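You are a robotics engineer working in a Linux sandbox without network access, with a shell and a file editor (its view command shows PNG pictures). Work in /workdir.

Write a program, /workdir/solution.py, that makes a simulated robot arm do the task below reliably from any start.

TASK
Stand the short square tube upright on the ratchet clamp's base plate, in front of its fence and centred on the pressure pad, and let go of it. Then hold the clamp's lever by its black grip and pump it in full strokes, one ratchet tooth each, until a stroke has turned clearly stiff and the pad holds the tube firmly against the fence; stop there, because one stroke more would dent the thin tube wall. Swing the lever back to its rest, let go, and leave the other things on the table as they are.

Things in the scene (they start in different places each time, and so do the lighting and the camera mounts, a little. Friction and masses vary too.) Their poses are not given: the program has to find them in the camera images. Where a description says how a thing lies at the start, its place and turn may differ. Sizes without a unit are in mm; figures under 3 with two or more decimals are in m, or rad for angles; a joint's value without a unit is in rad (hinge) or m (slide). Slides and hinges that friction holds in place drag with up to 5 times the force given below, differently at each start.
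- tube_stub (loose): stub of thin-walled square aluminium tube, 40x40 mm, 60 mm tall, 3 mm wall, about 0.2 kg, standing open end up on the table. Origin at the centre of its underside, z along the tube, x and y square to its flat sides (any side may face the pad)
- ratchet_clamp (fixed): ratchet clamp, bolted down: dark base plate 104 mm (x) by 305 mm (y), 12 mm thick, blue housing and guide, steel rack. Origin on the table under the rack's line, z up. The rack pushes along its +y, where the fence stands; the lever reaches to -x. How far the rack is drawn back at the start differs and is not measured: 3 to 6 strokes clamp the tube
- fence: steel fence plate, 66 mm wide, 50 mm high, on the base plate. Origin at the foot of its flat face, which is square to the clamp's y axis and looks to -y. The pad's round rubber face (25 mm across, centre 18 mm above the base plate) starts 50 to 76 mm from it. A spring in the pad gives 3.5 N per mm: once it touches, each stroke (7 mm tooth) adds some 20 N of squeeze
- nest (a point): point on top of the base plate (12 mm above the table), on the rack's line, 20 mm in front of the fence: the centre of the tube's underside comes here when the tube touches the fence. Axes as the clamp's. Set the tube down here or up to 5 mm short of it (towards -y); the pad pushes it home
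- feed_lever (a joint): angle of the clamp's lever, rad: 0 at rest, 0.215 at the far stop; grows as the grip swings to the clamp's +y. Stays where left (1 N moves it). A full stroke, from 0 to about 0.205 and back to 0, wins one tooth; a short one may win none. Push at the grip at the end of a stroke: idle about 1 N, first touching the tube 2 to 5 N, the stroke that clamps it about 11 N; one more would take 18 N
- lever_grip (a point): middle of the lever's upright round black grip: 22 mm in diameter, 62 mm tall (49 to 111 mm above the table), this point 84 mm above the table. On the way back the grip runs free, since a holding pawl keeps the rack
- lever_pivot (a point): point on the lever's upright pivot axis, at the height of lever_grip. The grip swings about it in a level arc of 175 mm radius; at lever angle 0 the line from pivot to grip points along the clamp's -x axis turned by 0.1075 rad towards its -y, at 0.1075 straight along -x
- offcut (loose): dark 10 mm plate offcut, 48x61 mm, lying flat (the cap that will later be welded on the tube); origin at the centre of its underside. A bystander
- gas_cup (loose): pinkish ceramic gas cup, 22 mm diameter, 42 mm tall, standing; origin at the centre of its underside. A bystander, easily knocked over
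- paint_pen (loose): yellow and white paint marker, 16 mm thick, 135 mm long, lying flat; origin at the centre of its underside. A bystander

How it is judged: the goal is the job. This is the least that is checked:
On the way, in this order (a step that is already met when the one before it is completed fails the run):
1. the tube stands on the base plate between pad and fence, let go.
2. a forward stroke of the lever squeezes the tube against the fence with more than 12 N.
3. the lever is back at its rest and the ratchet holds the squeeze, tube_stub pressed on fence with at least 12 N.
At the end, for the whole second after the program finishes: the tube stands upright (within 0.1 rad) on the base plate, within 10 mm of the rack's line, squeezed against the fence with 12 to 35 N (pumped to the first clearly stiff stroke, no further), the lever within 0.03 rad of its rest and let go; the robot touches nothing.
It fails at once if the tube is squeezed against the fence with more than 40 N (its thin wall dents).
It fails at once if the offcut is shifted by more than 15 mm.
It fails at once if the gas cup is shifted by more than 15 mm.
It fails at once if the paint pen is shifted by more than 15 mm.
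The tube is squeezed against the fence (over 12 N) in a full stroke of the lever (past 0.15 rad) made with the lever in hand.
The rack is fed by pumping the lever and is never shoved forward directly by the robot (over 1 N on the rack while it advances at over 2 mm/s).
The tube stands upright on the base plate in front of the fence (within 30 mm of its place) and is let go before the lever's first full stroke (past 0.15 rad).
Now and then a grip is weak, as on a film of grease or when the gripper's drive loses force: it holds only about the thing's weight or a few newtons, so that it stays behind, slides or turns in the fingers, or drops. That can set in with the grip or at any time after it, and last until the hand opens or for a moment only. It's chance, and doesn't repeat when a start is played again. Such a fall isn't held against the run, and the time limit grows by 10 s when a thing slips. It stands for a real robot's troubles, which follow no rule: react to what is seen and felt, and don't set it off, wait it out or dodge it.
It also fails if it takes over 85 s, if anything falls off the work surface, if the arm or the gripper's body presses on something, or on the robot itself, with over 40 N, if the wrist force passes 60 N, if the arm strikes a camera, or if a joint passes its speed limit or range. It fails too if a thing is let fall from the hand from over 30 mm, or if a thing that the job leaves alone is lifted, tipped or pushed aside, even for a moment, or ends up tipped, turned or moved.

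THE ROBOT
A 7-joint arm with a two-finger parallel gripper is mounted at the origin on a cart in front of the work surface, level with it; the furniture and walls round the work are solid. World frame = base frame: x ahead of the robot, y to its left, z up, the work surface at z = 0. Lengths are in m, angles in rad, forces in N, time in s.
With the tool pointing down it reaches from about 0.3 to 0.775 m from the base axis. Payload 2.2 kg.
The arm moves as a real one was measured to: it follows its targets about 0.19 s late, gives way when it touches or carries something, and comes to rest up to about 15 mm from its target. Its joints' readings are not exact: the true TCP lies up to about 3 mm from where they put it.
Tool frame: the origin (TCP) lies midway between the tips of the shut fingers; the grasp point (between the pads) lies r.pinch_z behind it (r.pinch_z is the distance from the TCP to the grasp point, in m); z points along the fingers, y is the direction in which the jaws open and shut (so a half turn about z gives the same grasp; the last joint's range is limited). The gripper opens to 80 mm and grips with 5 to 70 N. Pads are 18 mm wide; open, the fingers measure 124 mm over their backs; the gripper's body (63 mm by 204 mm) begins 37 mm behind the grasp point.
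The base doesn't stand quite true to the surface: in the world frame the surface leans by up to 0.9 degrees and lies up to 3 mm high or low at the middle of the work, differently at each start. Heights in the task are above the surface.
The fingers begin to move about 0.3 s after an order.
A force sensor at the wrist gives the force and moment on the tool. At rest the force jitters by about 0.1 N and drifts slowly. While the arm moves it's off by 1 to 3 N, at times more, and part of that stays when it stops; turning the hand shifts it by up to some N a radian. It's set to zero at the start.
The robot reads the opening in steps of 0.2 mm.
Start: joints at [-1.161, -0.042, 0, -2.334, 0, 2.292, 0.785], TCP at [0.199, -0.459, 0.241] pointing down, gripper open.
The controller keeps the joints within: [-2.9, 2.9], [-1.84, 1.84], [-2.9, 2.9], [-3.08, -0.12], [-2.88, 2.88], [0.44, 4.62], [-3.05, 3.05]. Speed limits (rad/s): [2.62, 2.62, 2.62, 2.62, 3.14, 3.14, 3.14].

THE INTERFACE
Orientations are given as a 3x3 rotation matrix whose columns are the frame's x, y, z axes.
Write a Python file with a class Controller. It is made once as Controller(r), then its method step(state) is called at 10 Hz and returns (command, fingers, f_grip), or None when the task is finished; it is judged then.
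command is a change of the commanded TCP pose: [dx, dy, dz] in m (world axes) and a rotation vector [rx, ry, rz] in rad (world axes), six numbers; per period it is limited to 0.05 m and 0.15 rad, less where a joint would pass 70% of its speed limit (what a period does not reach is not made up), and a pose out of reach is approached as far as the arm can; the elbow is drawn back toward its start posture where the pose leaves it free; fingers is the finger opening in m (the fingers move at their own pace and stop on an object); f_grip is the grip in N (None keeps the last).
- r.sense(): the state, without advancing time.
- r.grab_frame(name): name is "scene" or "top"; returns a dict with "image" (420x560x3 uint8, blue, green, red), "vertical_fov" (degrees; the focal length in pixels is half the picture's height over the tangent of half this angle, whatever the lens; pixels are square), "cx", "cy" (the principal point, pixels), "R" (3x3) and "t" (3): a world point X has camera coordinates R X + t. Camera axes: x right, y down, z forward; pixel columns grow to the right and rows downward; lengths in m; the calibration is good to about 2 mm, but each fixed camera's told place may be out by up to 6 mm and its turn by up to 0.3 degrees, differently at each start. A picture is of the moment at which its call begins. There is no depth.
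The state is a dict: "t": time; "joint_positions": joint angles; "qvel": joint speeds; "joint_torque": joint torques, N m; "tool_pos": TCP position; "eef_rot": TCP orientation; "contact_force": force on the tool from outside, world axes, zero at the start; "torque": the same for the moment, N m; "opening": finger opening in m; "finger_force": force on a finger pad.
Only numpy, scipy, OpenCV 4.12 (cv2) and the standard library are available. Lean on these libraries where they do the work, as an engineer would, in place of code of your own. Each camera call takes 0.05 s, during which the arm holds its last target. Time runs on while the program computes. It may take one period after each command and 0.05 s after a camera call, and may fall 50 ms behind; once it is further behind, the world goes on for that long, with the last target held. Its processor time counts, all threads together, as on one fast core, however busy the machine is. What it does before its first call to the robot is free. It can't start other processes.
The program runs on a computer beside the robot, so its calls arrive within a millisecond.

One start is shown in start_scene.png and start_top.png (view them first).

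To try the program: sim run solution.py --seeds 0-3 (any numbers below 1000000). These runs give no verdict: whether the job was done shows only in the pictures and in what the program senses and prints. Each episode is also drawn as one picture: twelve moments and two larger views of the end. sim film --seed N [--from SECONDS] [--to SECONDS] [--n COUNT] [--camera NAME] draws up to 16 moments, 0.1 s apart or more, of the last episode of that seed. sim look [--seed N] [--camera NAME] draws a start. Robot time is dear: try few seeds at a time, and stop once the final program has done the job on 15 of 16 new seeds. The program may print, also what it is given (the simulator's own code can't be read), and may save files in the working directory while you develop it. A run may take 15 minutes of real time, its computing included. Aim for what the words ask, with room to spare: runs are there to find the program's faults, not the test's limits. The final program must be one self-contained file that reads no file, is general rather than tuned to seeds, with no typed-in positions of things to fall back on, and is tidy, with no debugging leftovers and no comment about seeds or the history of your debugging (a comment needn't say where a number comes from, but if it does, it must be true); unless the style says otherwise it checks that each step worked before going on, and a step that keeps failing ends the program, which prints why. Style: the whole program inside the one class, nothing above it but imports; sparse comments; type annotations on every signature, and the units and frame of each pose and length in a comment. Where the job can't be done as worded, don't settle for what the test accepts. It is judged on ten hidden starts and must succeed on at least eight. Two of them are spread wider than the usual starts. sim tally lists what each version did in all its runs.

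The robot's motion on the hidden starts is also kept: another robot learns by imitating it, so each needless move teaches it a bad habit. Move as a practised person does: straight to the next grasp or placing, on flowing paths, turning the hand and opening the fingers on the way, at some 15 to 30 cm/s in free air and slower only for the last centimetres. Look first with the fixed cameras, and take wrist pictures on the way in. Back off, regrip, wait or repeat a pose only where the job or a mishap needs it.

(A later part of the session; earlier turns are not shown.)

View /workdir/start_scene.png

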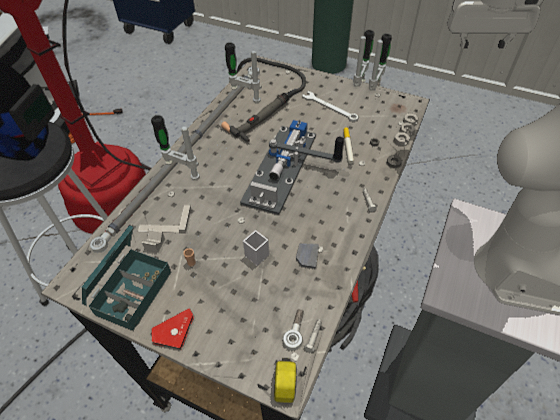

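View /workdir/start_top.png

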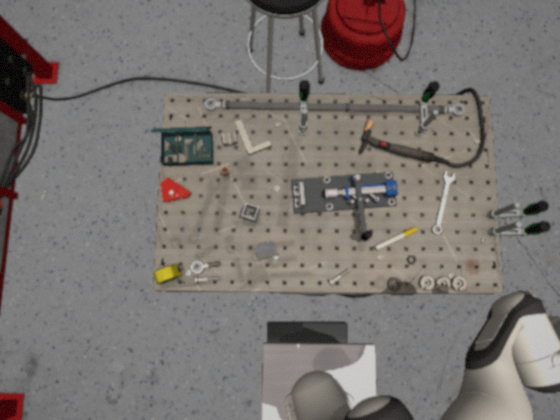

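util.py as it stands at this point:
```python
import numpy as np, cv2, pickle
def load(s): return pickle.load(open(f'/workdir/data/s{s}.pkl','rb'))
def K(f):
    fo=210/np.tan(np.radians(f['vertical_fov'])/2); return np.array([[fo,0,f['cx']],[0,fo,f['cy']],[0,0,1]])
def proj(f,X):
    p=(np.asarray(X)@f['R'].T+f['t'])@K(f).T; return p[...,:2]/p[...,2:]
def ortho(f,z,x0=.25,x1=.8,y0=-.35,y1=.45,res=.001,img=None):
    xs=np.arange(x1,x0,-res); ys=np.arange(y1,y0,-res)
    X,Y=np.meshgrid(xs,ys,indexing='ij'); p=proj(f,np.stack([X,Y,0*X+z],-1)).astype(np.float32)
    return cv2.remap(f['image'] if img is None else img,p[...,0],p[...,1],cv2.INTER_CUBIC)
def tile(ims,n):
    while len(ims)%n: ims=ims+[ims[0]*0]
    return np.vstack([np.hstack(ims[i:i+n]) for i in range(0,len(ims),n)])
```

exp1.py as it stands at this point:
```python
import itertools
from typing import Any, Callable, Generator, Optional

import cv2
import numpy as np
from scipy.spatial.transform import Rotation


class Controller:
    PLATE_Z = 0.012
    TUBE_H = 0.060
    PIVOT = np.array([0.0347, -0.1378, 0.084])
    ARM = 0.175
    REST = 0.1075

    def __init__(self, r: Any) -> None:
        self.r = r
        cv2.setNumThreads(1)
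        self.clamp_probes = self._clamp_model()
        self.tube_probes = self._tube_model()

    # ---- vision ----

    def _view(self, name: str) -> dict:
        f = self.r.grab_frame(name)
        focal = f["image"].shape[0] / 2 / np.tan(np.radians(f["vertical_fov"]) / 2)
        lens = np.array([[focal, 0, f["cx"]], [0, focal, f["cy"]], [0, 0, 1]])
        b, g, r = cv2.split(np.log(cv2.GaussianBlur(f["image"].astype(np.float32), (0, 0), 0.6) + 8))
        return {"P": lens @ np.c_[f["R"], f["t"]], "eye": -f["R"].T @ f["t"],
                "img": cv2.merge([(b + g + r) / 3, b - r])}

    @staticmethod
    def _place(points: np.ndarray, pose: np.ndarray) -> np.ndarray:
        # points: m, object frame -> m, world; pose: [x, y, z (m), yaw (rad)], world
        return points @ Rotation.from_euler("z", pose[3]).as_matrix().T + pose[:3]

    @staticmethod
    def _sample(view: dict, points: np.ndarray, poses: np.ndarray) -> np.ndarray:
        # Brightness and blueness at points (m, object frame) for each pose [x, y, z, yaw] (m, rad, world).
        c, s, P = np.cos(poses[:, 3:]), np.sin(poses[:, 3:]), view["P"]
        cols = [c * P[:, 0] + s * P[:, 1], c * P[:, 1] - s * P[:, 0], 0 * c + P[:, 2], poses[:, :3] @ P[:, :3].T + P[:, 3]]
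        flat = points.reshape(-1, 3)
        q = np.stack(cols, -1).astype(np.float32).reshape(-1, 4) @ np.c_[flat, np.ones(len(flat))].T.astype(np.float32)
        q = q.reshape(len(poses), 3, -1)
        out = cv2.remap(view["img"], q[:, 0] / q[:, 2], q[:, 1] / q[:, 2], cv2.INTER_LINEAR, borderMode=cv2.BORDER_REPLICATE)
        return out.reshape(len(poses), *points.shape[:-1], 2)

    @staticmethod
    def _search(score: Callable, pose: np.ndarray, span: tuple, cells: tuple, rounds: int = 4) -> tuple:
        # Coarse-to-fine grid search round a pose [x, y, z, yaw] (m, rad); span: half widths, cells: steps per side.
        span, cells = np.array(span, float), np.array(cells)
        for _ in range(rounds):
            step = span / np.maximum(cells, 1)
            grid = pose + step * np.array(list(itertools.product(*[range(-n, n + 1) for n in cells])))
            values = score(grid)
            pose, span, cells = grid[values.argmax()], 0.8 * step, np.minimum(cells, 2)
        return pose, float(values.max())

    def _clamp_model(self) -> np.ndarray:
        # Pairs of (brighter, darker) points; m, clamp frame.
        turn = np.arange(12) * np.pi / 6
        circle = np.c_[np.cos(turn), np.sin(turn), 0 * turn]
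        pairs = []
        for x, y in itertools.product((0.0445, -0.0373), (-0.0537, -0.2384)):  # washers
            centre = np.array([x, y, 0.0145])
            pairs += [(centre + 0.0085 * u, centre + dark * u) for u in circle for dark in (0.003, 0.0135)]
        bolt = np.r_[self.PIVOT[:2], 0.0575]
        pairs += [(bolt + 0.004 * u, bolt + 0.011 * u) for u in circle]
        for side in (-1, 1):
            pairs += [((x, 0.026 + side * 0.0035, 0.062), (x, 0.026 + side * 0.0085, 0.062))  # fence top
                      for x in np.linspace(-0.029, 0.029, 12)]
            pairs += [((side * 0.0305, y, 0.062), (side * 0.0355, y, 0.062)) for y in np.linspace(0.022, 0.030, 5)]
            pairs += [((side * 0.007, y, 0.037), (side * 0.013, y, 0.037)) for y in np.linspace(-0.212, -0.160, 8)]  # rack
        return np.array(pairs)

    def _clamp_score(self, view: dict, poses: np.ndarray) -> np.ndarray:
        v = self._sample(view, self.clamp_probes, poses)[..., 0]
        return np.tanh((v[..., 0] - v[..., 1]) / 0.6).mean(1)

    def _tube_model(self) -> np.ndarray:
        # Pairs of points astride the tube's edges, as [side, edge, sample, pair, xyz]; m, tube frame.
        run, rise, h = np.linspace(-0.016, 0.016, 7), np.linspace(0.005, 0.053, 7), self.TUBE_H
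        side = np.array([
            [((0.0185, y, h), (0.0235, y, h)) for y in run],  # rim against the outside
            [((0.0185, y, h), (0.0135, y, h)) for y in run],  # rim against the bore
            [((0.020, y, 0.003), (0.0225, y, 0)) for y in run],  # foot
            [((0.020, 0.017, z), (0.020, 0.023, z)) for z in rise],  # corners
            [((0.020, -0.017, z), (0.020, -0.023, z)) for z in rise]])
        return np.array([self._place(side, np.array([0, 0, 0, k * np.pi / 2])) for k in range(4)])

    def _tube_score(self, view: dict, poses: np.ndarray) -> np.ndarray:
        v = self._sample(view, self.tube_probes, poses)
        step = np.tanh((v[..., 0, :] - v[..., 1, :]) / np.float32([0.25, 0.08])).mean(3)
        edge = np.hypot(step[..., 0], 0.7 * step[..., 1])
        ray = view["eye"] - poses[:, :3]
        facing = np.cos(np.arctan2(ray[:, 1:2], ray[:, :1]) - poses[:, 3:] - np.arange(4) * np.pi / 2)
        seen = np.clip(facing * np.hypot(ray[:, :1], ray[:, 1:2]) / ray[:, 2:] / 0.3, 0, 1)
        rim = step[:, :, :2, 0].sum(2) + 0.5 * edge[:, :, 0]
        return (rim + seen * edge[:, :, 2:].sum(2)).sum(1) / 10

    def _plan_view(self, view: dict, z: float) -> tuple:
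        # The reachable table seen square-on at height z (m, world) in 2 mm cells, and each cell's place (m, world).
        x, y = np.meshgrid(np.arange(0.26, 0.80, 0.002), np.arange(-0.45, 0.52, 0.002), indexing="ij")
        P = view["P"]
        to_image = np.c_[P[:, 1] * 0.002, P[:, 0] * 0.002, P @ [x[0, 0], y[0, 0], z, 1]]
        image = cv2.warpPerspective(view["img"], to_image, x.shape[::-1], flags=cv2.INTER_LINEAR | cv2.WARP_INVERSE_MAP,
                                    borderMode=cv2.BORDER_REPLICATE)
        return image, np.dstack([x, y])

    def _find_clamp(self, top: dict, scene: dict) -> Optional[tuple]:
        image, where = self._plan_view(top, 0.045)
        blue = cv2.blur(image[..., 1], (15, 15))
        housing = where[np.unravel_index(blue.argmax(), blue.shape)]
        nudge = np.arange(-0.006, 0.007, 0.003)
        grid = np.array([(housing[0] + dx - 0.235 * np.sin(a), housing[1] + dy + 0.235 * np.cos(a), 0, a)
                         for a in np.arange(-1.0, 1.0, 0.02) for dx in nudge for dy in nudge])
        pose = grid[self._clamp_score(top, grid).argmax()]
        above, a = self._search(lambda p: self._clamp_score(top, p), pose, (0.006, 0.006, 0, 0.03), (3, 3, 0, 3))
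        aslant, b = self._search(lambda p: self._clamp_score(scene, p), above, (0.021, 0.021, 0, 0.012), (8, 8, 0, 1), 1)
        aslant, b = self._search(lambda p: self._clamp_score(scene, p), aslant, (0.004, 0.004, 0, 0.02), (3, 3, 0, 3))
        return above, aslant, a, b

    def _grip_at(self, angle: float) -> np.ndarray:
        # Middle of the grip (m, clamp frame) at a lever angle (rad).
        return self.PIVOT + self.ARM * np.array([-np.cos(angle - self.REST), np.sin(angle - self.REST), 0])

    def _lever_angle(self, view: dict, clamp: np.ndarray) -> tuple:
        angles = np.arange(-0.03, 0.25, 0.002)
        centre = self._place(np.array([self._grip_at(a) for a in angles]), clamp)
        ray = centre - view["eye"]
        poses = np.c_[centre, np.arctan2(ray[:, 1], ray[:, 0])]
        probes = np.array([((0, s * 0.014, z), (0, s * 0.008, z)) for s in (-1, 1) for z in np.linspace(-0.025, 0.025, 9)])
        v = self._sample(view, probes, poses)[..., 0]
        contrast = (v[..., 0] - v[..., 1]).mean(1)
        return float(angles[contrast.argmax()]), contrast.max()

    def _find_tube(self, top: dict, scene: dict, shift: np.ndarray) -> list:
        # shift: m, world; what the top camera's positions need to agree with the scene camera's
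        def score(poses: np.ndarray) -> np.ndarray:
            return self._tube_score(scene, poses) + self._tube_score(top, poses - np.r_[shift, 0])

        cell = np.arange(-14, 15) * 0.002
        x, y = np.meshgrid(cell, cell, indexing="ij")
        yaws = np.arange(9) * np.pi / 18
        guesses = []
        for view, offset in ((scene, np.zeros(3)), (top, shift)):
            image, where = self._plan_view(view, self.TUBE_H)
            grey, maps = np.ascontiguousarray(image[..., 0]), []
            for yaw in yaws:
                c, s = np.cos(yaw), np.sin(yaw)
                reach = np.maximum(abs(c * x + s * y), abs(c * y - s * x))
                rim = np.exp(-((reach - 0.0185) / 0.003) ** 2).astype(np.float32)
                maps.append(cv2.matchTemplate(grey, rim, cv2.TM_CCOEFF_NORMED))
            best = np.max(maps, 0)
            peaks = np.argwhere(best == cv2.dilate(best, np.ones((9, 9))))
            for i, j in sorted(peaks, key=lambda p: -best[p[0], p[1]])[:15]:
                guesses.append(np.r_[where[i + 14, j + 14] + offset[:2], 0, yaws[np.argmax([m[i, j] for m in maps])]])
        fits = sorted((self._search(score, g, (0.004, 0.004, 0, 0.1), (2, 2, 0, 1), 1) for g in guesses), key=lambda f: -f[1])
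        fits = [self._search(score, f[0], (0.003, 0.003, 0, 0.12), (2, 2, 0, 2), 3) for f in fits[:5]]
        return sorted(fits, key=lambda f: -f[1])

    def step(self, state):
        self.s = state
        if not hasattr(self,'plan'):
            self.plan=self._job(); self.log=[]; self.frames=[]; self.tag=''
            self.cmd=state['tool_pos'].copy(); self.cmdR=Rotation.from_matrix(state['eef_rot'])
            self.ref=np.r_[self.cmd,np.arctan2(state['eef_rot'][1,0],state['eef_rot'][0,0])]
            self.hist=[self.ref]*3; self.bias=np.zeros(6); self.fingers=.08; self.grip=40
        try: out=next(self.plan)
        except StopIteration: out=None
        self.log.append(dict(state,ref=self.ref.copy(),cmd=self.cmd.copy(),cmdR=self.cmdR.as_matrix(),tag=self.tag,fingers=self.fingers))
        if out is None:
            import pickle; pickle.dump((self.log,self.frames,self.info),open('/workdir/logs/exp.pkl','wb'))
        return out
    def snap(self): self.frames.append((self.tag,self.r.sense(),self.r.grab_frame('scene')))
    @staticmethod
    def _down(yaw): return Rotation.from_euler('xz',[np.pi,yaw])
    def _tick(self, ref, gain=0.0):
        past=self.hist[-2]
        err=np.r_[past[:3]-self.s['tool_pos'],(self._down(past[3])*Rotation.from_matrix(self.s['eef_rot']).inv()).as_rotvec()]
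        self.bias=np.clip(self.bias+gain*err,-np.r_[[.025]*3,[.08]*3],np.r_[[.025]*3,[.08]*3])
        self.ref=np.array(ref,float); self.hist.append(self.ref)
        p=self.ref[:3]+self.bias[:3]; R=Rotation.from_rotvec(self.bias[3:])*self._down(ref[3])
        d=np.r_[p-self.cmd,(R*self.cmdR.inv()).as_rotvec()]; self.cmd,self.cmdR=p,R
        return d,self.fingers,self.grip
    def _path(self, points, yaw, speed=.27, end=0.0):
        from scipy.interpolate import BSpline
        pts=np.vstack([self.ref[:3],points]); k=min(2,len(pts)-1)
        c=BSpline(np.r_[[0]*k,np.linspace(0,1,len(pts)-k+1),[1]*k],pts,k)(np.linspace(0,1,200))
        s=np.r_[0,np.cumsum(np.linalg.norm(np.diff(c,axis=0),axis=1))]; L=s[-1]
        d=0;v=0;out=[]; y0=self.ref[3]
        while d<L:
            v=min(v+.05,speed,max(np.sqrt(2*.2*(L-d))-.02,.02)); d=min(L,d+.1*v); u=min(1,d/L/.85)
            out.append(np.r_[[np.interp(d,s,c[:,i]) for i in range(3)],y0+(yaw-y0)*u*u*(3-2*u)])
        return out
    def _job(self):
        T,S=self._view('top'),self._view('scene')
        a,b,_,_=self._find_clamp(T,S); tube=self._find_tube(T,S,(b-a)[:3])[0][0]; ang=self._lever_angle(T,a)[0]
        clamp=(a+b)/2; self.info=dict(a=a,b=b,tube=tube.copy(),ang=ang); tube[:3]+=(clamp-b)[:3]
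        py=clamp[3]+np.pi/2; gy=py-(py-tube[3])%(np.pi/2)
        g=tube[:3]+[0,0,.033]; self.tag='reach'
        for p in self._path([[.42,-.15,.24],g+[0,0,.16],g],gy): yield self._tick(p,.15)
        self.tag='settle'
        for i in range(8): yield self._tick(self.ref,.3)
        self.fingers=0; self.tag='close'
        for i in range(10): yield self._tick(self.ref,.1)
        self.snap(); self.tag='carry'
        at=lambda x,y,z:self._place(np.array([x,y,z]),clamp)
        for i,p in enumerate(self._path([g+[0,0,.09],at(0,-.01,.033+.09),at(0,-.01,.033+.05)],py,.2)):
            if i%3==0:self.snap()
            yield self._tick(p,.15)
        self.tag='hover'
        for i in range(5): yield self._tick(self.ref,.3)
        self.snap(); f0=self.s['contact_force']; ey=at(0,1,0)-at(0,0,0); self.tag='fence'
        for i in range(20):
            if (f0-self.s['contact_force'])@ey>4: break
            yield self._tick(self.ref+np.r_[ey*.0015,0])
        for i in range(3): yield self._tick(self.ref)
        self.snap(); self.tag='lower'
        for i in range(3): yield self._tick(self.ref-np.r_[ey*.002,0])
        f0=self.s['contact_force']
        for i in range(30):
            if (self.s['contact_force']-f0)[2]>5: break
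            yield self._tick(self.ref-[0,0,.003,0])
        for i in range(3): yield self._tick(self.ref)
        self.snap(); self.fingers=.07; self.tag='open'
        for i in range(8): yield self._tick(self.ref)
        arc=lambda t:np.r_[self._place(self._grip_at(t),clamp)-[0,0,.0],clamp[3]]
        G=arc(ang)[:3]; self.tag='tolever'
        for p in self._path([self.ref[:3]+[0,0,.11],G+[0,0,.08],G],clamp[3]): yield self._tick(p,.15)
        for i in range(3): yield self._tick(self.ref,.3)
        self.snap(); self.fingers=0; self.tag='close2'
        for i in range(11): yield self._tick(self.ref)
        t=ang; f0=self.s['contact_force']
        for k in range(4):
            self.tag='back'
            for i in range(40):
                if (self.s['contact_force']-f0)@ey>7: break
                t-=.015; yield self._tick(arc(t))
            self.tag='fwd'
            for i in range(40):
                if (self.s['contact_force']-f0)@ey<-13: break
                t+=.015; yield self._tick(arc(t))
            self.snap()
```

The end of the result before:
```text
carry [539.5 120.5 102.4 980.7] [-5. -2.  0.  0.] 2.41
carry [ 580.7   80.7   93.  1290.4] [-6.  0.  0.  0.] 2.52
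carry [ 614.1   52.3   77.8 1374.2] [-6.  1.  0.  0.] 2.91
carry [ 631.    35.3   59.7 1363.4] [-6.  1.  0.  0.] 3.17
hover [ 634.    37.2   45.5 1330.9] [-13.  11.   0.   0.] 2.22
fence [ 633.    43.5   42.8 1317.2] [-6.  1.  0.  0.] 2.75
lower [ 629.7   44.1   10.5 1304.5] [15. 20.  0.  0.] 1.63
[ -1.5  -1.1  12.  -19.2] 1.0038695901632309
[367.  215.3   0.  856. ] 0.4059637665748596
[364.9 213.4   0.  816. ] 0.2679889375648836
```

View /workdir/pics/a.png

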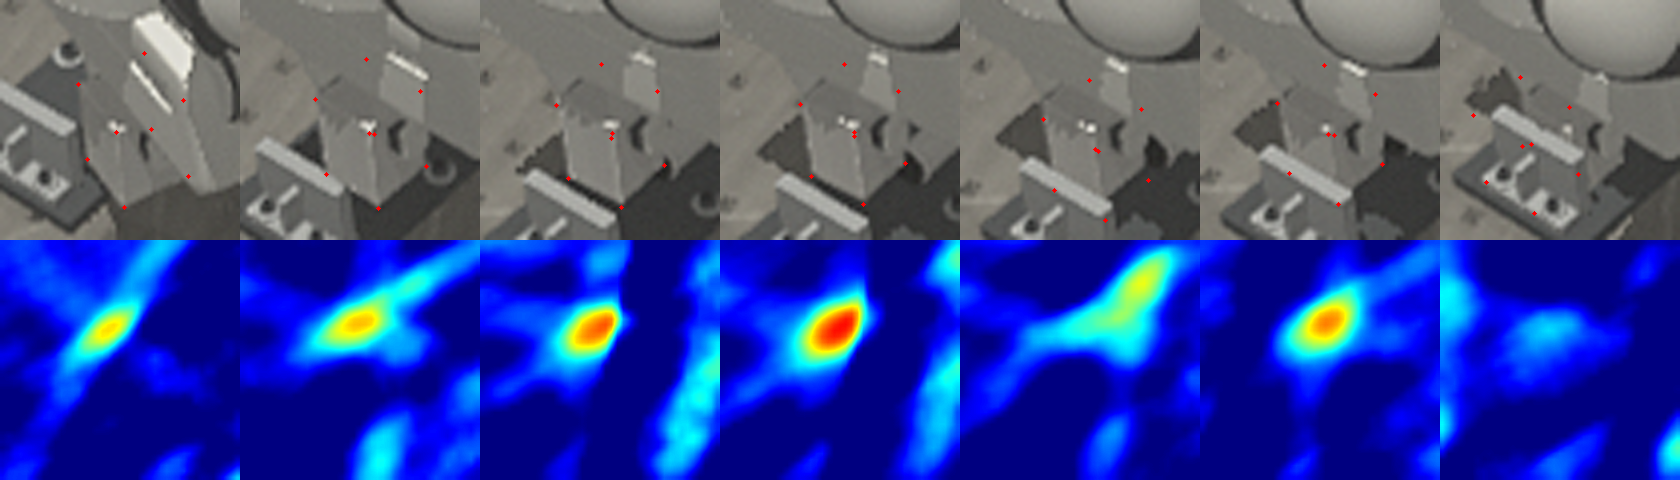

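```bash
cd /workdir; cat > solution.py <<'E'
import itertools
from typing import Any, Callable, Generator, Optional

import cv2
import numpy as np
from scipy.interpolate import BSpline
from scipy.spatial.transform import Rotation


class Controller:
    """Stands the tube in the ratchet clamp and pumps the lever until a stroke turns stiff.

    A pose is [x, y, z, yaw] in m and rad, world frame, unless a comment says otherwise; the hand's
    yaw is that of the tool's x axis, with the fingers pointing down. The clamp frame has the clamp's
    axes and its origin on the table under the nest.
    """

    class Failure(Exception):
        pass

    DT = 0.1  # s
    PLATE_Z = 0.012  # m above the table
    FENCE_Z = 0.062  # m above the table
    TUBE_H = 0.060  # m
    TUBE_W = 0.040  # m
    GRASP_Z = 0.034  # m, TCP above the tube's underside
    PIVOT = np.array([0.0347, -0.1378, 0.084])  # m, clamp frame
    ARM = 0.175  # m, pivot to grip
    GRIP_W = 0.022  # m
    SQUARE = 0.1075  # rad, lever angle at which it points along the clamp's -x
    FAR = 0.215  # rad, lever's far stop
    GIVE = 0.0022  # m/N, the arm's compliance along the stroke
    STIFF = 5.5  # N at the grip, over the idle stroke's push
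    UP = np.array([0.0, 0.0, 1.0])

    def __init__(self, r: Any) -> None:
        self.r = r
        cv2.setNumThreads(1)
        self.clamp_probes = self._clamp_model()
        self.tube_probes = self._tube_model()
        self.s = r.sense()
        self.sent_pos = self.s["tool_pos"].copy()  # m, world
        self.sent_rot = Rotation.from_matrix(self.s["eef_rot"])
        self.ref = self._hand()  # pose the hand should follow
        self.trail = [np.r_[self.s["t"], self.ref]]  # time (s) and pose of the latest references
        self.velocity = np.zeros(3)  # m/s, world
        self.trim = np.zeros(6)  # m and rad, world: learnt sag of the arm
        self.fingers, self.squeeze = 0.08, 40.0  # m, N
        self.plan = self._job()

    def step(self, state: dict) -> Optional[tuple]:
        self.s = state
        try:
            return next(self.plan, None)
        except self.Failure as why:
            print("Stopped:", why)
            return None

    # ---- the job ----

    def _job(self) -> Generator:
        tube = self._survey()
        for _ in range(4):
            if tube is None:
                tube = yield from self._seek_tube()
            if (yield from self._pick(tube)) and (yield from self._set_down()):
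                if (yield from self._go_to_lever()):
                    break
            tube = None
        else:
            raise self.Failure("the tube could not be stood in the nest")
        yield from self._pump()
        yield from self._let_go(0.06)
        yield from self._follow(self._path([self.ref[:3] + 0.07 * self.UP], self.ref[3]))
        yield from self._hold(3)

    def _survey(self) -> Optional[np.ndarray]:
        # Locates the clamp and its lever; returns the tube's pose as the scene camera has it, if it shows.
        for _ in range(3):
            top, scene = self._view("top"), self._view("scene")
            if self._find_clamp(top, scene):
                break
        else:
            raise self.Failure("the clamp is not to be seen")
        # skew: m, world; what the scene camera reads more than the arm does
        self.skew = np.r_[(self.in_scene - self.in_top)[:3] / 2, 0]
        self.lever = self._lever_angle(top, scene)
        return self._find_tube(top, scene)

    def _clamp(self) -> np.ndarray:
        # The clamp frame's pose as the arm has it.
        return self.in_scene - self.skew

    def _seek_tube(self) -> Generator:
        # Moves the arm and its shadow out of the way until the tube shows; returns its pose in the scene camera.
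        self.fingers = 0.08
        for bearing in (-0.45, -0.9, -0.2):
            lookout = np.array([0.42 * np.cos(bearing), 0.42 * np.sin(bearing), 0.23])  # m, world
            rise = [np.r_[self.ref[:2], z] for z in (0.12, 0.21) if z > self.ref[2] + 0.02]
            path = self._path(rise + [lookout], self.ref[3])
            for i, pose in enumerate(path + [path[-1]] * 3):
                if i % 4 == 3 and self.s["tool_pos"][2] > 0.13:
                    tube = self._find_tube(self._view("top"), self._view("scene"))
                    if tube is not None:
                        return tube
                yield self._track(pose)
        raise self.Failure("no upright tube is to be seen")

    def _grasp_yaw(self, tube: np.ndarray) -> float:
        # Hand yaw (rad, world) square to the tube (pose) that leaves room for the hand and little to turn later.
        clamp = self._clamp()
        fence = self._place(np.array([(x, 0.026, 0) for x in np.linspace(-0.03, 0.03, 7)]), clamp)
        spine = self._place(np.array([(0, y, 0) for y in np.arange(-0.24, -0.035, 0.01)]), clamp)
        lever = self._place(np.linspace(self.PIVOT, self._grip_at(self.lever), 12), clamp)
        low = np.vstack([fence, spine, lever, self.bystanders - self.skew[:3]])
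        goal = clamp[3] + np.pi / 2

        def cost(yaw: float) -> float:
            hand = np.r_[tube[:3], yaw]
            fingers = np.abs(self._local(low, hand)[:, :2]) - [0.012, 0.062]
            body = np.abs(self._local(lever[-1], hand)[:2]) - [0.032, 0.102]
            room = min(fingers.max(1).min() - 0.005, body.max() - 0.011)
            return 200 * max(0.02 - room, 0) + abs(yaw - goal) + 0.5 * abs(yaw - self.ref[3])

        nearest = goal - (goal - tube[3]) % (np.pi / 2)
        return min((nearest, nearest + np.pi / 2, nearest - np.pi / 2), key=cost)

    def _pick(self, seen: np.ndarray) -> Generator:
        # seen: the tube's pose in the scene camera. Returns whether it is in the hand.
        tube = seen - self.skew
        grasp = tube[:3] + self.GRASP_Z * self.UP
        via = [grasp + 0.14 * self.UP, grasp + 0.02 * self.UP, grasp]
        if np.linalg.norm(grasp[:2] - self.ref[:2]) > 0.35:
            middle = (grasp[:2] + self.ref[:2]) / 2
            via.insert(0, np.r_[middle * max(1, 0.42 / np.linalg.norm(middle)), 0.22])
        self.fingers = 0.08
        push = []
        for pose in self._path(via, self._grasp_yaw(tube), turn=(0, 0.09)):
            push.append(self.s["contact_force"][2])
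            if pose[2] < grasp[2] + 0.04 and push[-1] - np.median(push[-8:]) > 8:
                print("The fingers struck something over the tube.")
                return False
            yield self._track(pose)
        width = yield from self._close(40.0)
        self.hang = self.s["tool_pos"][2] - tube[2]  # m, TCP to the tube's underside
        if abs(width - self.TUBE_W) > 0.004:
            print("The tube is not square in the fingers.")
            yield from self._let_go(0.08)
            return False
        return True

    def _set_down(self) -> Generator:
        # Carries the tube over the nest, slides it down the fence and lets go. Returns whether it got there.
        short = -0.006  # m along the clamp's y: midway between the fence and the nearest the pad can be
        start, clamp = self.ref[:3], self._clamp()
        entry = self._place(np.array([0, short, self.FENCE_Z + 0.004 + self.hang]), clamp)
        high = entry[2] + 0.035
        via = [start + 0.02 * self.UP, np.r_[start[:2], high + 0.01], np.r_[entry[:2], high], entry]
        planned, nudge, looks = self.skew.copy(), np.zeros(4), []
        path = self._path(via, clamp[3] + np.pi / 2, speed=0.22, turn=(0.04, 0.05), final=0.04)
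        for i, pose in enumerate(path):
            if self._dropped():
                return False
            near = np.linalg.norm(self.s["tool_pos"][:2] - entry[:2]) < 0.09 and abs(self._hand()[3] - path[-1][3]) < 0.4
            if near and i % 2 and len(looks) < 4 and self.s["tool_pos"][2] - self.hang > self.FENCE_Z:
                looks.append(self._held_tube_scores(planned))
                self._update_skew(planned, looks)
            nudge += np.clip(planned - self.skew - nudge, -0.003, 0.003)
            yield self._track(pose + nudge)
        landed = yield from self._lower(short)
        if landed:
            yield from self._let_go(0.064)
        return landed

    def _lower(self, short: float) -> Generator:
        # short: m along the clamp's y at which the tube enters the gap. Returns whether it stands on the plate.
        clamp = self._clamp()
        floor = self.PLATE_Z + self.hang  # m, world: TCP height at touchdown
        along = self._place(np.array([0, 1.0, 0]), clamp) - clamp[:3]
        for _ in range(4):
            free, height, last = self.s["contact_force"][2], self.ref[2], self.s["tool_pos"][2]
            for _ in range(50):
                if self._dropped():
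                    return False
                z = self.s["tool_pos"][2]
                if z < floor - 0.007 or (self.s["contact_force"][2] - free > 3.5 and last - z < 0.0012):
                    break
                last = z
                height -= 0.005 if height > floor + 0.012 else 0.0025
                lean = np.clip((floor + 0.034 - height) / 0.025, 0, 1)
                pose = np.r_[clamp[:2] + (short + 0.010 * lean) * along[:2], height, clamp[3] + np.pi / 2]
                yield self._track(pose, loose=along if lean else None)
            if z < floor + 0.026:
                self.ref[2] = z
                return True
            print("The tube caught on the fence or the pad.")
            short += -0.004 if z > floor + 0.041 else 0.004
            again = self._place(np.array([0, short, z + 0.012]), clamp)
            self.ref[2] = z
            yield from self._follow(self._path([self.ref[:3] + 0.012 * self.UP, again], self.ref[3]))
            yield from self._hold(2)
        raise self.Failure("the tube does not go down between pad and fence")

    def _dropped(self) -> bool:
        if self.s["opening"] > self.TUBE_W - 0.006:
            return False
        print("The tube slipped out of the fingers.")
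        return True

    def _go_to_lever(self) -> Generator:
        # Straddles the grip, unless the pictures taken on the way show the tube out of place; returns which.
        clamp = self._clamp()
        grip = self._place(self._grip_at(self.lever), clamp)
        start = self.ref[:3]
        via = [start + 0.02 * self.UP, np.r_[start[:2], 0.15], np.r_[grip[:2], 0.175], grip + 0.02 * self.UP, grip]
        checked = False
        for pose in self._path(via, clamp[3] + self.SQUARE - self.lever, turn=(0.04, 0.04)):
            if not checked and np.linalg.norm(self.s["tool_pos"][:2] - grip[:2]) < 0.04:
                checked = True
                if not self._tube_in_nest():
                    print("The tube does not stand in the nest.")
                    return False
            yield self._track(pose)
        return True

    def _pump(self) -> Generator:
        yield from self._take_lever()
        yield from self._find_rest()
        idle = None
        for stroke in range(1, 9):
            push = yield from self._swing(self.FAR)
            yield from self._swing(0.0)
            idle = push if idle is None else min(idle, push)
            print(f"Stroke {stroke}: {push:.1f} N")
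            if push - idle > self.STIFF:
                return
        raise self.Failure("no stroke turned stiff")

    def _take_lever(self) -> Generator:
        width = yield from self._close(30.0)
        if abs(width - self.GRIP_W) > 0.003:
            raise self.Failure("the lever's grip is not in the fingers")
        self._anchor(self.lever)
        self.offset = self.sent_pos - self._on_arc(self.lever)[:3]  # m, world
        self.lead, self.drag = 0.0, 2.5

    def _anchor(self, angle: float) -> None:
        # Takes the hand's present place to be the grip's at this lever angle (rad).
        arm = self._place(self._grip_at(angle) - self.PIVOT, self._clamp() * [0, 0, 0, 1])
        self.hub = np.r_[self._pinch() - arm, self._clamp()[3]]  # pose of the pivot, clamp's axes

    def _on_arc(self, angle: float) -> np.ndarray:
        # The hand's pose at a lever angle (rad).
        pinch = self._place(self._grip_at(angle) - self.PIVOT, self.hub)
        return np.r_[pinch - self.r.pinch_z * self.UP, self.hub[3] + self.SQUARE - angle]

    def _feel_lever(self) -> tuple:
        # Lever angle (rad) and forward push at the grip (N), from the hand's moment about the pivot.
        arm = self._local(self._pinch(), self.hub)
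        moment = np.cross(self._pinch() - self.hub[:3], self.s["contact_force"] - self.tare[:3])[2]
        moment += self.s["torque"][2] - self.tare[5]
        return self.SQUARE + np.arctan2(arm[1], -arm[0]), moment / self.ARM

    def _drive(self, angle: float, lead: float) -> tuple:
        # One period on the arc at a lever angle (rad), pulling ahead by lead (m) and yielding across the arc.
        pose = self._on_arc(angle)
        ahead = np.array([-np.sin(pose[3]), np.cos(pose[3]), 0])
        force = self.s["contact_force"] - self.tare[:3]
        self.offset += 0.0002 * (force - ahead * (force @ ahead))
        self.lead += np.clip(lead - self.lead, -0.015, 0.015)
        self._remember(pose)
        return self._send(pose[:3] + self.offset + self.lead * ahead, Rotation.from_rotvec(self.trim[3:]) * self._down(pose[3]))

    def _find_rest(self) -> Generator:
        aim, angles = self._feel_lever()[0], []
        for i in range(40):
            angle, push = self._feel_lever()
            angles.append(angle)
            if i > 3 and angles[-3] - angle < 0.003 and push < -6.5:
                self._anchor(0.0)
                return
            aim -= 0.02
            yield self._drive(max(aim, angle - 0.04), -0.008 + self.ARM * min(aim - angle + 0.04, 0))
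        raise self.Failure("the lever's rest stop was not felt")

    def _swing(self, goal: float) -> Generator:
        # Swings the lever to a stop at goal (rad); returns the push (N) late in the swing.
        start = self._feel_lever()[0]
        way, lag, felt, aims = np.sign(goal - start), 0.0, [], [start] * 3
        for i in range(1, 45):
            angle, push = self._feel_lever()
            left = way * (goal - angle)
            if left < 0.006:
                late = [p for gap, p in felt if gap < 0.075] or [felt[-1][1]]
                return float(np.median(late))
            felt.append((left, way * push))
            aims.append(start + (goal - start) * np.interp(i, [0, 1, 6, 7, 8, 9], [0, 0.08, 0.78, 0.89, 0.96, 1]))
            if i > 4:
                lag += 0.35 * self.ARM * way * (aims[-4] - angle) + (0.001 if i > 11 else 0)
            load = np.clip(way * push, self.drag, 14)
            yield self._drive(aims[-1], way * (0.004 + 0.8 * self.GIVE * load + lag))
        raise self.Failure("the lever does not reach its stop")

    # ---- moving ----

    def _hand(self) -> np.ndarray:
        rot = self.s["eef_rot"]
        yaw = np.arctan2(rot[1, 0], rot[0, 0])
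        return np.r_[self.s["tool_pos"], yaw + 2 * np.pi * (yaw < -2.2)]

    def _pinch(self) -> np.ndarray:
        # The grasp point; m, world.
        return self.s["tool_pos"] - self.r.pinch_z * self.s["eef_rot"][:, 2]

    @staticmethod
    def _down(yaw: float) -> Rotation:
        return Rotation.from_euler("xz", [np.pi, yaw])

    def _path(self, via: list, yaw: float, speed: float = 0.28, turn: tuple = (0, 0), final: float = 0.02) -> list:
        # One pose per period along a spline through via (m, world), at up to speed and ending at final (m/s).
        # The hand turns to yaw (rad), except in the first and last stretches, whose lengths (m) are turn.
        moving = np.linalg.norm(self.velocity)
        points = np.array([self.ref[:3]] + [self.ref[:3] + 0.25 * self.velocity] * int(moving > 0.08) + via)
        degree = min(2, len(points) - 1)
        knots = np.r_[[0] * degree, np.linspace(0, 1, len(points) - degree + 1), [1] * degree]
        curve = BSpline(knots, points, degree)(np.linspace(0, 1, 200))
        steps = np.linalg.norm(np.diff(curve, axis=0), axis=1) + 1e-9
        run = np.r_[0, np.cumsum(steps)]
        share = np.clip((run - turn[0]) / max(run[-1] - sum(turn), 0.01), 0, 1)
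        rate = np.cumsum(np.minimum(np.minimum(share, 1 - share), 0.2) * np.r_[0, steps])
        poses = np.c_[curve, self.ref[3] + (yaw - self.ref[3]) * rate / max(rate[-1], 1e-12)]
        pace = np.minimum(speed, 1.2 * steps / (np.abs(np.diff(poses[:, 3])) + 1e-12))
        pace[0], pace[-1] = min(pace[0], max(moving, 0.04)), final
        for i in range(1, len(pace)):
            pace[i] = min(pace[i], np.sqrt(pace[i - 1] ** 2 + 2 * 0.5 * steps[i]))
        for i in range(len(pace) - 2, -1, -1):
            pace[i] = min(pace[i], np.sqrt(pace[i + 1] ** 2 + 2 * 0.25 * steps[i]))
        clock = np.r_[0, np.cumsum(steps / pace)]
        ticks = np.linspace(0, clock[-1], int(np.ceil(clock[-1] / self.DT)) + 1)[1:]
        return list(np.array([np.interp(ticks, clock, column) for column in poses.T]).T)

    def _follow(self, path: list) -> Generator:
        for pose in path:
            yield self._track(pose)

    def _hold(self, periods: int) -> Generator:
        yield from self._follow([self.ref] * periods)

    def _track(self, pose: np.ndarray, loose: Optional[np.ndarray] = None) -> tuple:
        # One period towards a pose, correcting what the arm misses beyond its usual lag, except along loose (world).
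        trail = np.array(self.trail)
        then = self.s["t"] - np.array([0.17, 0.27, 0.37])
        due = np.array([np.interp(then, trail[:, 0], column).mean() for column in trail.T[1:]])
        miss = np.r_[due[:3] - self.s["tool_pos"], (self._down(due[3]) * Rotation.from_matrix(self.s["eef_rot"]).inv()).as_rotvec()]
        if loose is not None:
            miss[:3] -= loose * (miss[:3] @ loose)
        limit = np.repeat([0.02, 0.06], 3)
        self.trim = np.clip(self.trim + 0.15 * miss, -limit, limit)
        extra = self.trim + 0.7 * np.clip(miss, -limit, limit)
        self._remember(pose)
        return self._send(pose[:3] + extra[:3], Rotation.from_rotvec(extra[3:]) * self._down(pose[3]))

    def _remember(self, pose: np.ndarray) -> None:
        self.velocity = (pose[:3] - self.ref[:3]) / self.DT
        self.ref = np.array(pose)
        self.trail = self.trail[-6:] + [np.r_[self.r.sense()["t"], pose]]

    def _send(self, pos: np.ndarray, rot: Rotation) -> tuple:
        # The command that moves the TCP's target to pos (m, world) and rot, within one period's limits.
        move, turn = pos - self.sent_pos, (rot * self.sent_rot.inv()).as_rotvec()
        move *= min(1, 0.045 / (np.linalg.norm(move) + 1e-12))
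        turn *= min(1, 0.145 / (np.linalg.norm(turn) + 1e-12))
        self.sent_pos = self.sent_pos + move
        self.sent_rot = Rotation.from_rotvec(turn) * self.sent_rot
        return np.r_[move, turn], self.fingers, self.squeeze

    def _close(self, squeeze: float) -> Generator:
        # Shuts the fingers with squeeze (N); returns the width (m) they stop at.
        self.fingers, self.squeeze = 0.0, squeeze
        free = []
        for i in range(16):
            before = self.s["opening"]
            if i < 6:
                free.append(np.r_[self.s["contact_force"], self.s["torque"]])
            yield self._track(self.ref)
            if i > 4 and (self.s["finger_force"] > squeeze / 2 or abs(self.s["opening"] - before) < 0.0005):
                break
        self.tare = np.mean(free[3:], 0)  # N and N m, world: the sensor's reading with nothing touched
        return self.s["opening"]

    def _let_go(self, width: float) -> Generator:
        # Eases off and opens the fingers to width (m).
        held = self.s["opening"]
        self.fingers = width
        self.ref = self._hand()
        self.trail = [np.r_[self.s["t"], self.ref]]
        self.trim[:3] *= 0.5
        for _ in range(15):
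            yield self._track(self.ref)
            if self.s["opening"] > min(held + 0.008, width - 0.002):
                return
        raise self.Failure("the fingers do not open")

    # ---- seeing ----

    def _view(self, name: str) -> dict:
        # img: log brightness and blueness; P: projection from the world (m) to pixels; eye: m, world
        f = self.r.grab_frame(name)
        focal = f["image"].shape[0] / 2 / np.tan(np.radians(f["vertical_fov"]) / 2)
        lens = np.array([[focal, 0, f["cx"]], [0, focal, f["cy"]], [0, 0, 1]])
        b, g, r = cv2.split(np.log(cv2.GaussianBlur(f["image"].astype(np.float32), (0, 0), 0.6) + 8))
        return {"img": cv2.merge([(b + g + r) / 3, b - r]), "P": lens @ np.c_[f["R"], f["t"]], "eye": -f["R"].T @ f["t"]}

    @staticmethod
    def _place(points: np.ndarray, pose: np.ndarray) -> np.ndarray:
        # From the frame at pose to the world; m.
        return points @ Rotation.from_euler("z", pose[3]).as_matrix().T + pose[:3]

    @staticmethod
    def _local(points: np.ndarray, pose: np.ndarray) -> np.ndarray:
        # From the world to the frame at pose; m.
        return (points - pose[:3]) @ Rotation.from_euler("z", pose[3]).as_matrix()

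    @staticmethod
    def _sample(view: dict, points: np.ndarray, poses: np.ndarray) -> np.ndarray:
        # The picture's values at an object's points (m, its own frame), for each of its poses.
        c, s, P = np.cos(poses[:, 3:]), np.sin(poses[:, 3:]), view["P"]
        columns = [c * P[:, 0] + s * P[:, 1], c * P[:, 1] - s * P[:, 0], 0 * c + P[:, 2], poses[:, :3] @ P[:, :3].T + P[:, 3]]
        flat = np.insert(points.reshape(-1, 3), 3, 1, axis=1).astype(np.float32)
        q = (np.stack(columns, -1).astype(np.float32).reshape(-1, 4) @ flat.T).reshape(len(poses), 3, -1)
        values = cv2.remap(view["img"], q[:, 0] / q[:, 2], q[:, 1] / q[:, 2], cv2.INTER_LINEAR, borderMode=cv2.BORDER_REPLICATE)
        return values.reshape(len(poses), *points.shape[:-1], 2)

    @staticmethod
    def _grid(span: Any, cells: Any) -> np.ndarray:
        # Pose changes up to span (m and rad) either way, in so many cells per side.
        return np.array(list(itertools.product(*[np.linspace(-s, s, 2 * n + 1) for s, n in zip(span, cells)])))

    def _search(self, score: Callable, pose: np.ndarray, span: tuple, cells: tuple, rounds: int = 4) -> tuple:
        # Coarse-to-fine search round a pose; returns the best pose and its score.
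        for _ in range(rounds):
            poses = pose + self._grid(span, cells)
            values = score(poses)
            pose, span, cells = poses[values.argmax()], 0.8 * np.array(span) / np.maximum(cells, 1), np.minimum(cells, 2)
        return pose, float(values.max())

    @staticmethod
    def _plan_view(view: dict, z: float) -> tuple:
        # The area in reach seen square-on at height z (m) in 2 mm cells, and each cell's x and y (m, world).
        x, y = np.meshgrid(np.arange(0.26, 0.80, 0.002), np.arange(-0.45, 0.54, 0.002), indexing="ij")
        P = view["P"]
        to_image = np.c_[P[:, 1] * 0.002, P[:, 0] * 0.002, P @ [x[0, 0], y[0, 0], z, 1]]
        image = cv2.warpPerspective(view["img"], to_image, x.shape[::-1], flags=cv2.INTER_LINEAR | cv2.WARP_INVERSE_MAP,
                                    borderMode=cv2.BORDER_REPLICATE)
        return image, np.dstack([x, y])

    def _clamp_model(self) -> np.ndarray:
        # Pairs of a brighter and a darker point; m, clamp frame.
        turn = np.arange(12) * np.pi / 6
        circle = np.c_[np.cos(turn), np.sin(turn), 0 * turn]
        pairs = []
        for x, y in itertools.product((0.0445, -0.0373), (-0.0537, -0.2384)):
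            washer = np.array([x, y, 0.0145])
            pairs += [(washer + 0.0085 * u, washer + dark * u) for u in circle for dark in (0.003, 0.0135)]
        bolt = np.r_[self.PIVOT[:2], 0.0575]
        pairs += [(bolt + 0.004 * u, bolt + 0.011 * u) for u in circle]
        for side in (-1, 1):  # the fence's top and the rack
            z = self.FENCE_Z
            pairs += [((x, 0.026 + side * 0.0035, z), (x, 0.026 + side * 0.0085, z)) for x in np.linspace(-0.029, 0.029, 12)]
            pairs += [((side * 0.0305, y, z), (side * 0.0355, y, z)) for y in np.linspace(0.022, 0.030, 5)]
            pairs += [((side * 0.007, y, 0.037), (side * 0.013, y, 0.037)) for y in np.linspace(-0.212, -0.160, 8)]
        return np.array(pairs)

    def _clamp_score(self, view: dict, poses: np.ndarray) -> np.ndarray:
        v = self._sample(view, self.clamp_probes, poses)[..., 0]
        return np.tanh((v[..., 0] - v[..., 1]) / 0.6).mean(1)

    def _find_clamp(self, top: dict, scene: dict) -> bool:
        # Sets in_top and in_scene, the clamp frame's pose as each camera has it, starting from the blue housing.
        image, where = self._plan_view(top, 0.045)
        blue = cv2.blur(image[..., 1], (15, 15))
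        housing = where[np.unravel_index(blue.argmax(), blue.shape)]
        turns = np.array([(housing[0] - 0.235 * np.sin(a), housing[1] + 0.235 * np.cos(a), 0, a) for a in np.arange(-1.2, 1.2, 0.02)])
        poses = (turns[:, None] + self._grid((0.009, 0.009, 0, 0), (3, 3, 0, 0))).reshape(-1, 4)
        pose = poses[self._clamp_score(top, poses).argmax()]
        self.in_top, a = self._search(lambda p: self._clamp_score(top, p), pose, (0.006, 0.006, 0, 0.03), (3, 3, 0, 3))
        pose, _ = self._search(lambda p: self._clamp_score(scene, p), self.in_top, (0.025, 0.025, 0, 0.012), (10, 10, 0, 1), 1)
        self.in_scene, b = self._search(lambda p: self._clamp_score(scene, p), pose, (0.004, 0.004, 0, 0.02), (3, 3, 0, 3))
        return a > 0.18 and b > 0.22

    def _grip_at(self, angle: float) -> np.ndarray:
        # The middle of the grip (m, clamp frame) at a lever angle (rad).
        return self.PIVOT + self.ARM * np.array([-np.cos(angle - self.SQUARE), np.sin(angle - self.SQUARE), 0])

    def _lever_angle(self, top: dict, scene: dict) -> float:
        # The angle (rad) at which the black grip's outline stands out best.
        angles = np.linspace(0, self.FAR, 87)
        flanks = np.array([((0, s * 0.014, z), (0, s * 0.008, z)) for s in (-1, 1) for z in np.linspace(-0.025, 0.025, 9)])
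        contrast = 0
        for view, clamp in ((top, self.in_top), (scene, self.in_scene)):
            centre = self._place(np.array([self._grip_at(a) for a in angles]), clamp)
            ray = centre - view["eye"]
            v = self._sample(view, flanks, np.c_[centre, np.arctan2(ray[:, 1], ray[:, 0])])[..., 0]
            contrast = contrast + (v[..., 0] - v[..., 1]).mean(1)
        return float(angles[contrast.argmax()])

    def _tube_model(self) -> np.ndarray:
        # Pairs of points astride the tube's edges, indexed [side, edge, sample, point]; m, tube frame.
        run, rise, h = np.linspace(-0.016, 0.016, 7), np.linspace(0.005, 0.053, 7), self.TUBE_H
        side = np.array([
            [((0.0185, y, h), (0.0235, y, h)) for y in run],  # rim against the outside
            [((0.0185, y, h), (0.0135, y, h)) for y in run],  # rim against the bore
            [((0.020, y, 0.003), (0.0225, y, 0)) for y in run],  # foot
            [((0.020, 0.017, z), (0.020, 0.023, z)) for z in rise],  # corners
            [((0.020, -0.017, z), (0.020, -0.023, z)) for z in rise]])
        return np.array([self._place(side, np.array([0, 0, 0, k * np.pi / 2])) for k in range(4)])

    def _tube_edges(self, view: dict, poses: np.ndarray) -> tuple:
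        # Per pose: the step in brightness and blueness across each edge, and how well each side shows.
        v = self._sample(view, self.tube_probes, poses)
        step = np.tanh((v[..., 0, :] - v[..., 1, :]) / np.float32([0.25, 0.08])).mean(3)
        ray = view["eye"] - poses[:, :3]
        facing = np.cos(np.arctan2(ray[:, 1:2], ray[:, :1]) - poses[:, 3:] - np.arange(4) * np.pi / 2)
        return step, np.clip(facing * np.hypot(ray[:, :1], ray[:, 1:2]) / ray[:, 2:] / 0.3, 0, 1)

    def _tube_score(self, top: dict, scene: dict, poses: np.ndarray) -> np.ndarray:
        # poses: as the scene camera has them
        total = 0
        for view, shift in ((scene, 0), (top, (self.in_top - self.in_scene) * [1, 1, 0, 0])):
            step, seen = self._tube_edges(view, poses + shift)
            edge = np.hypot(step[..., 0], 0.7 * step[..., 1])
            total = total + (step[:, :, :2, 0].sum(2) + 0.5 * edge[:, :, 0] + seen * edge[:, :, 2:].sum(2)).sum(1) / 10
        return total

    def _find_tube(self, top: dict, scene: dict) -> Optional[np.ndarray]:
        # The pose of the upright tube as the scene camera has it; also notes the warm-coloured things round it.
        def score(poses: np.ndarray) -> np.ndarray:
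            return self._tube_score(top, scene, poses)

        x, y = np.meshgrid(*[np.arange(-14, 15) * 0.002] * 2, indexing="ij")
        yaws = np.arange(9) * np.pi / 18
        reach = [np.maximum(abs(np.cos(a) * x + np.sin(a) * y), abs(np.cos(a) * y - np.sin(a) * x)) for a in yaws]
        rims = np.exp(-((np.array(reach) - 0.0185) / 0.003) ** 2).astype(np.float32)
        guesses = []
        for view, shift in ((scene, np.zeros(3)), (top, (self.in_scene - self.in_top)[:3])):
            image, where = self._plan_view(view, self.TUBE_H)
            match = np.array([cv2.matchTemplate(image[..., 0].copy(), rim, cv2.TM_CCOEFF_NORMED) for rim in rims])
            best = match.max(0)
            peaks = np.argwhere(best == cv2.dilate(best, np.ones((9, 9))))
            for i, j in peaks[np.argsort(-best[tuple(peaks.T)])[:12]]:
                rim = np.r_[where[i + 14, j + 14], self.TUBE_H]
                raised = rim + (view["eye"] - rim) * self.PLATE_Z / (view["eye"][2] - rim[2])
                on_plate = np.all(np.abs(self._local(raised + shift, self.in_scene)[:2] - [0.003, -0.1]) < [0.052, 0.152])
                guesses.append(np.r_[(raised if on_plate else rim) + shift - self.TUBE_H * self.UP, yaws[match[:, i, j].argmax()]])
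        fits = sorted((self._search(score, g, (0.004, 0.004, 0, 0.1), (2, 2, 0, 1), 1) for g in guesses), key=lambda f: -f[1])
        pose, quality = max((self._search(score, f[0], (0.003, 0.003, 0, 0.12), (2, 2, 0, 2), 3) for f in fits[:3]), key=lambda f: f[1])
        image, where = self._plan_view(top, 0.035)
        warm = cv2.blur(image[..., 1], (3, 3)) < np.median(image[..., 1]) - 0.2
        self.bystanders = np.insert(where[warm], 2, 0, axis=1) + (self.in_scene - self.in_top)[:3]  # m, world
        self.quality = quality
        return pose if quality > 1.2 else None

    def _held_tube_scores(self, skew: np.ndarray) -> np.ndarray:
        # How well the held tube's outline fits the scene picture, for each change to skew (m, world) on a grid.
        view = self._view("scene")
        pose = self._hand() + np.r_[self.hang * self.s["eef_rot"][:, 2], 0] + skew
        step, seen = self._tube_edges(view, pose + self._grid((0.014, 0.014, 0, 0), (14, 14, 0, 0)))
        return (seen * step[:, :, 2:, 0].sum(2)).sum(1)

    def _update_skew(self, skew: np.ndarray, looks: list) -> None:
        changes = self._grid((0.014, 0.014, 0, 0), (14, 14, 0, 0))
        fit = np.mean(looks, 0) - 0.4 * (np.linalg.norm(changes, axis=1) / 0.014) ** 2
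        self.fit = fit.max()
        if fit.max() > 1.2:
            self.skew = skew + changes[fit.argmax()]

    def _tube_in_nest(self) -> bool:
        top, scene = self._view("top"), self._view("scene")
        nest = self.in_scene + np.r_[self.PLATE_Z * self.UP, 0]
        pose, quality = self._search(lambda p: self._tube_score(top, scene, p), nest, (0.016, 0.016, 0, 0.3), (8, 8, 0, 2), 3)
        x, y, _ = self._local(pose[:3], nest)
        self.placed = x, y, pose[3] - nest[3], quality
        return quality > 0.8 and abs(x) < 0.006 and y > -0.008 and abs(pose[3] - nest[3]) < 0.2
E
cat > wrap.txt <<'E'

Base=Controller
import pickle,hashlib,os
class Proxy:
    def __init__(s,r): s._r=r; s.pinch_z=r.pinch_z; s.frames=[]
    def sense(s): return s._r.sense()
    def grab_frame(s,n):
        st=s._r.sense(); f=s._r.grab_frame(n); s.frames.append((n,st,f)); return f
class Controller(Base):
    def __init__(s,r):
        s.log=[]; super().__init__(Proxy(r))
    def step(s,st):
        try: out=super().step(st)
        except Exception:
            import traceback; print(traceback.format_exc()); out=None
        g=s.plan;tags=[]
        while g is not None and hasattr(g,'gi_code'): tags.append(g.gi_code.co_name); g=g.gi_yieldfrom
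        s.log.append(dict(st,ref=s.ref.copy(),cmd=s.sent_pos.copy(),tag='/'.join(t.strip('_') for t in tags[1:]),lever=s._feel_lever() if hasattr(s,'hub') else None,skew=getattr(s,'skew',None),fit=getattr(s,'fit',None)))
        if out is None:
            s.r.grab_frame('top'); s.r.grab_frame('scene')
            info={k:getattr(s,k,None) for k in('in_top','in_scene','skew','placed','quality','fit','hang','lever')}
            name='%s_%d'%(hashlib.md5(s.r.frames[0][2]['t'].tobytes()).hexdigest()[:4],len(os.listdir('/workdir/logs')))
            pickle.dump((s.log,s.r.frames,info),open(f'/workdir/logs/{name}.pkl','wb'))
            np.set_printoptions(precision=1,suppress=True)
            try: print('LOG',name,'dskew',(s.skew-(s.in_scene-s.in_top)/2)[:2]*1e3,'placed',np.array(s.placed)*[1e3,1e3,1e2,100],'q %.2f fit %.2f'%(s.quality,s.fit))
            except Exception: print('LOG',name)
        return out
E
cat > go.sh <<'E'
cat solution.py wrap.txt > dev.py; sim run dev.py --seeds $1
E
cat > dump.py <<'E'
from util import *
import sys
from scipy.spatial.transform import Rotation as Ro
np.set_printoptions(precision=1,suppress=True,linewidth=190,formatter={'float':lambda x:'%6.1f'%x})
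log,fr,info=pickle.load(open(f'logs/{sys.argv[1]}.pkl','rb')); c=info['in_scene']-info['skew']; R=Ro.from_euler('z',c[3]).as_matrix()
t0,t1=(map(float,sys.argv[2:4]) if len(sys.argv)>2 else (0,99))
for l in log:
  if t0<=l['t']<=t1:
    print('%5.2f %-10s'%(l['t'],l['tag'][-10:]),(l['tool_pos']-c[:3])@R*1e3,(l['ref'][:3]-l['tool_pos'])@R*1e3,(l['cmd']-l['ref'][:3])@R*1e3,l['contact_force']@R,'%.1f %.0f'%(l['opening']*1e3,l['finger_force']),'| %.3f %5.1f'%l['lever'] if l['lever'] else '')
E
sh go.sh 0
```

```text
seed 0: ran (27.87 s, 0.12 s of it while the program computed)
  peaks (forces smoothed over 0.04 s; joint_speed as a share of its limit): {'wrist_N': 13.45, 'joint_speed': 0.34}
  printed:
    Stroke 1: 3.6 N
    Stroke 2: 3.2 N
    Stroke 3: 3.4 N
    Stroke 4: 4.5 N
    Stroke 5: 12.3 N
    LOG 016e_2 dskew [ 0. -1.] placed [ -0.4  -0.4   2.4 171.3] q 1.43 fit 2.56
seed 0 drawn, picture: /workdir/pics/film_27_0.png
1 run
```

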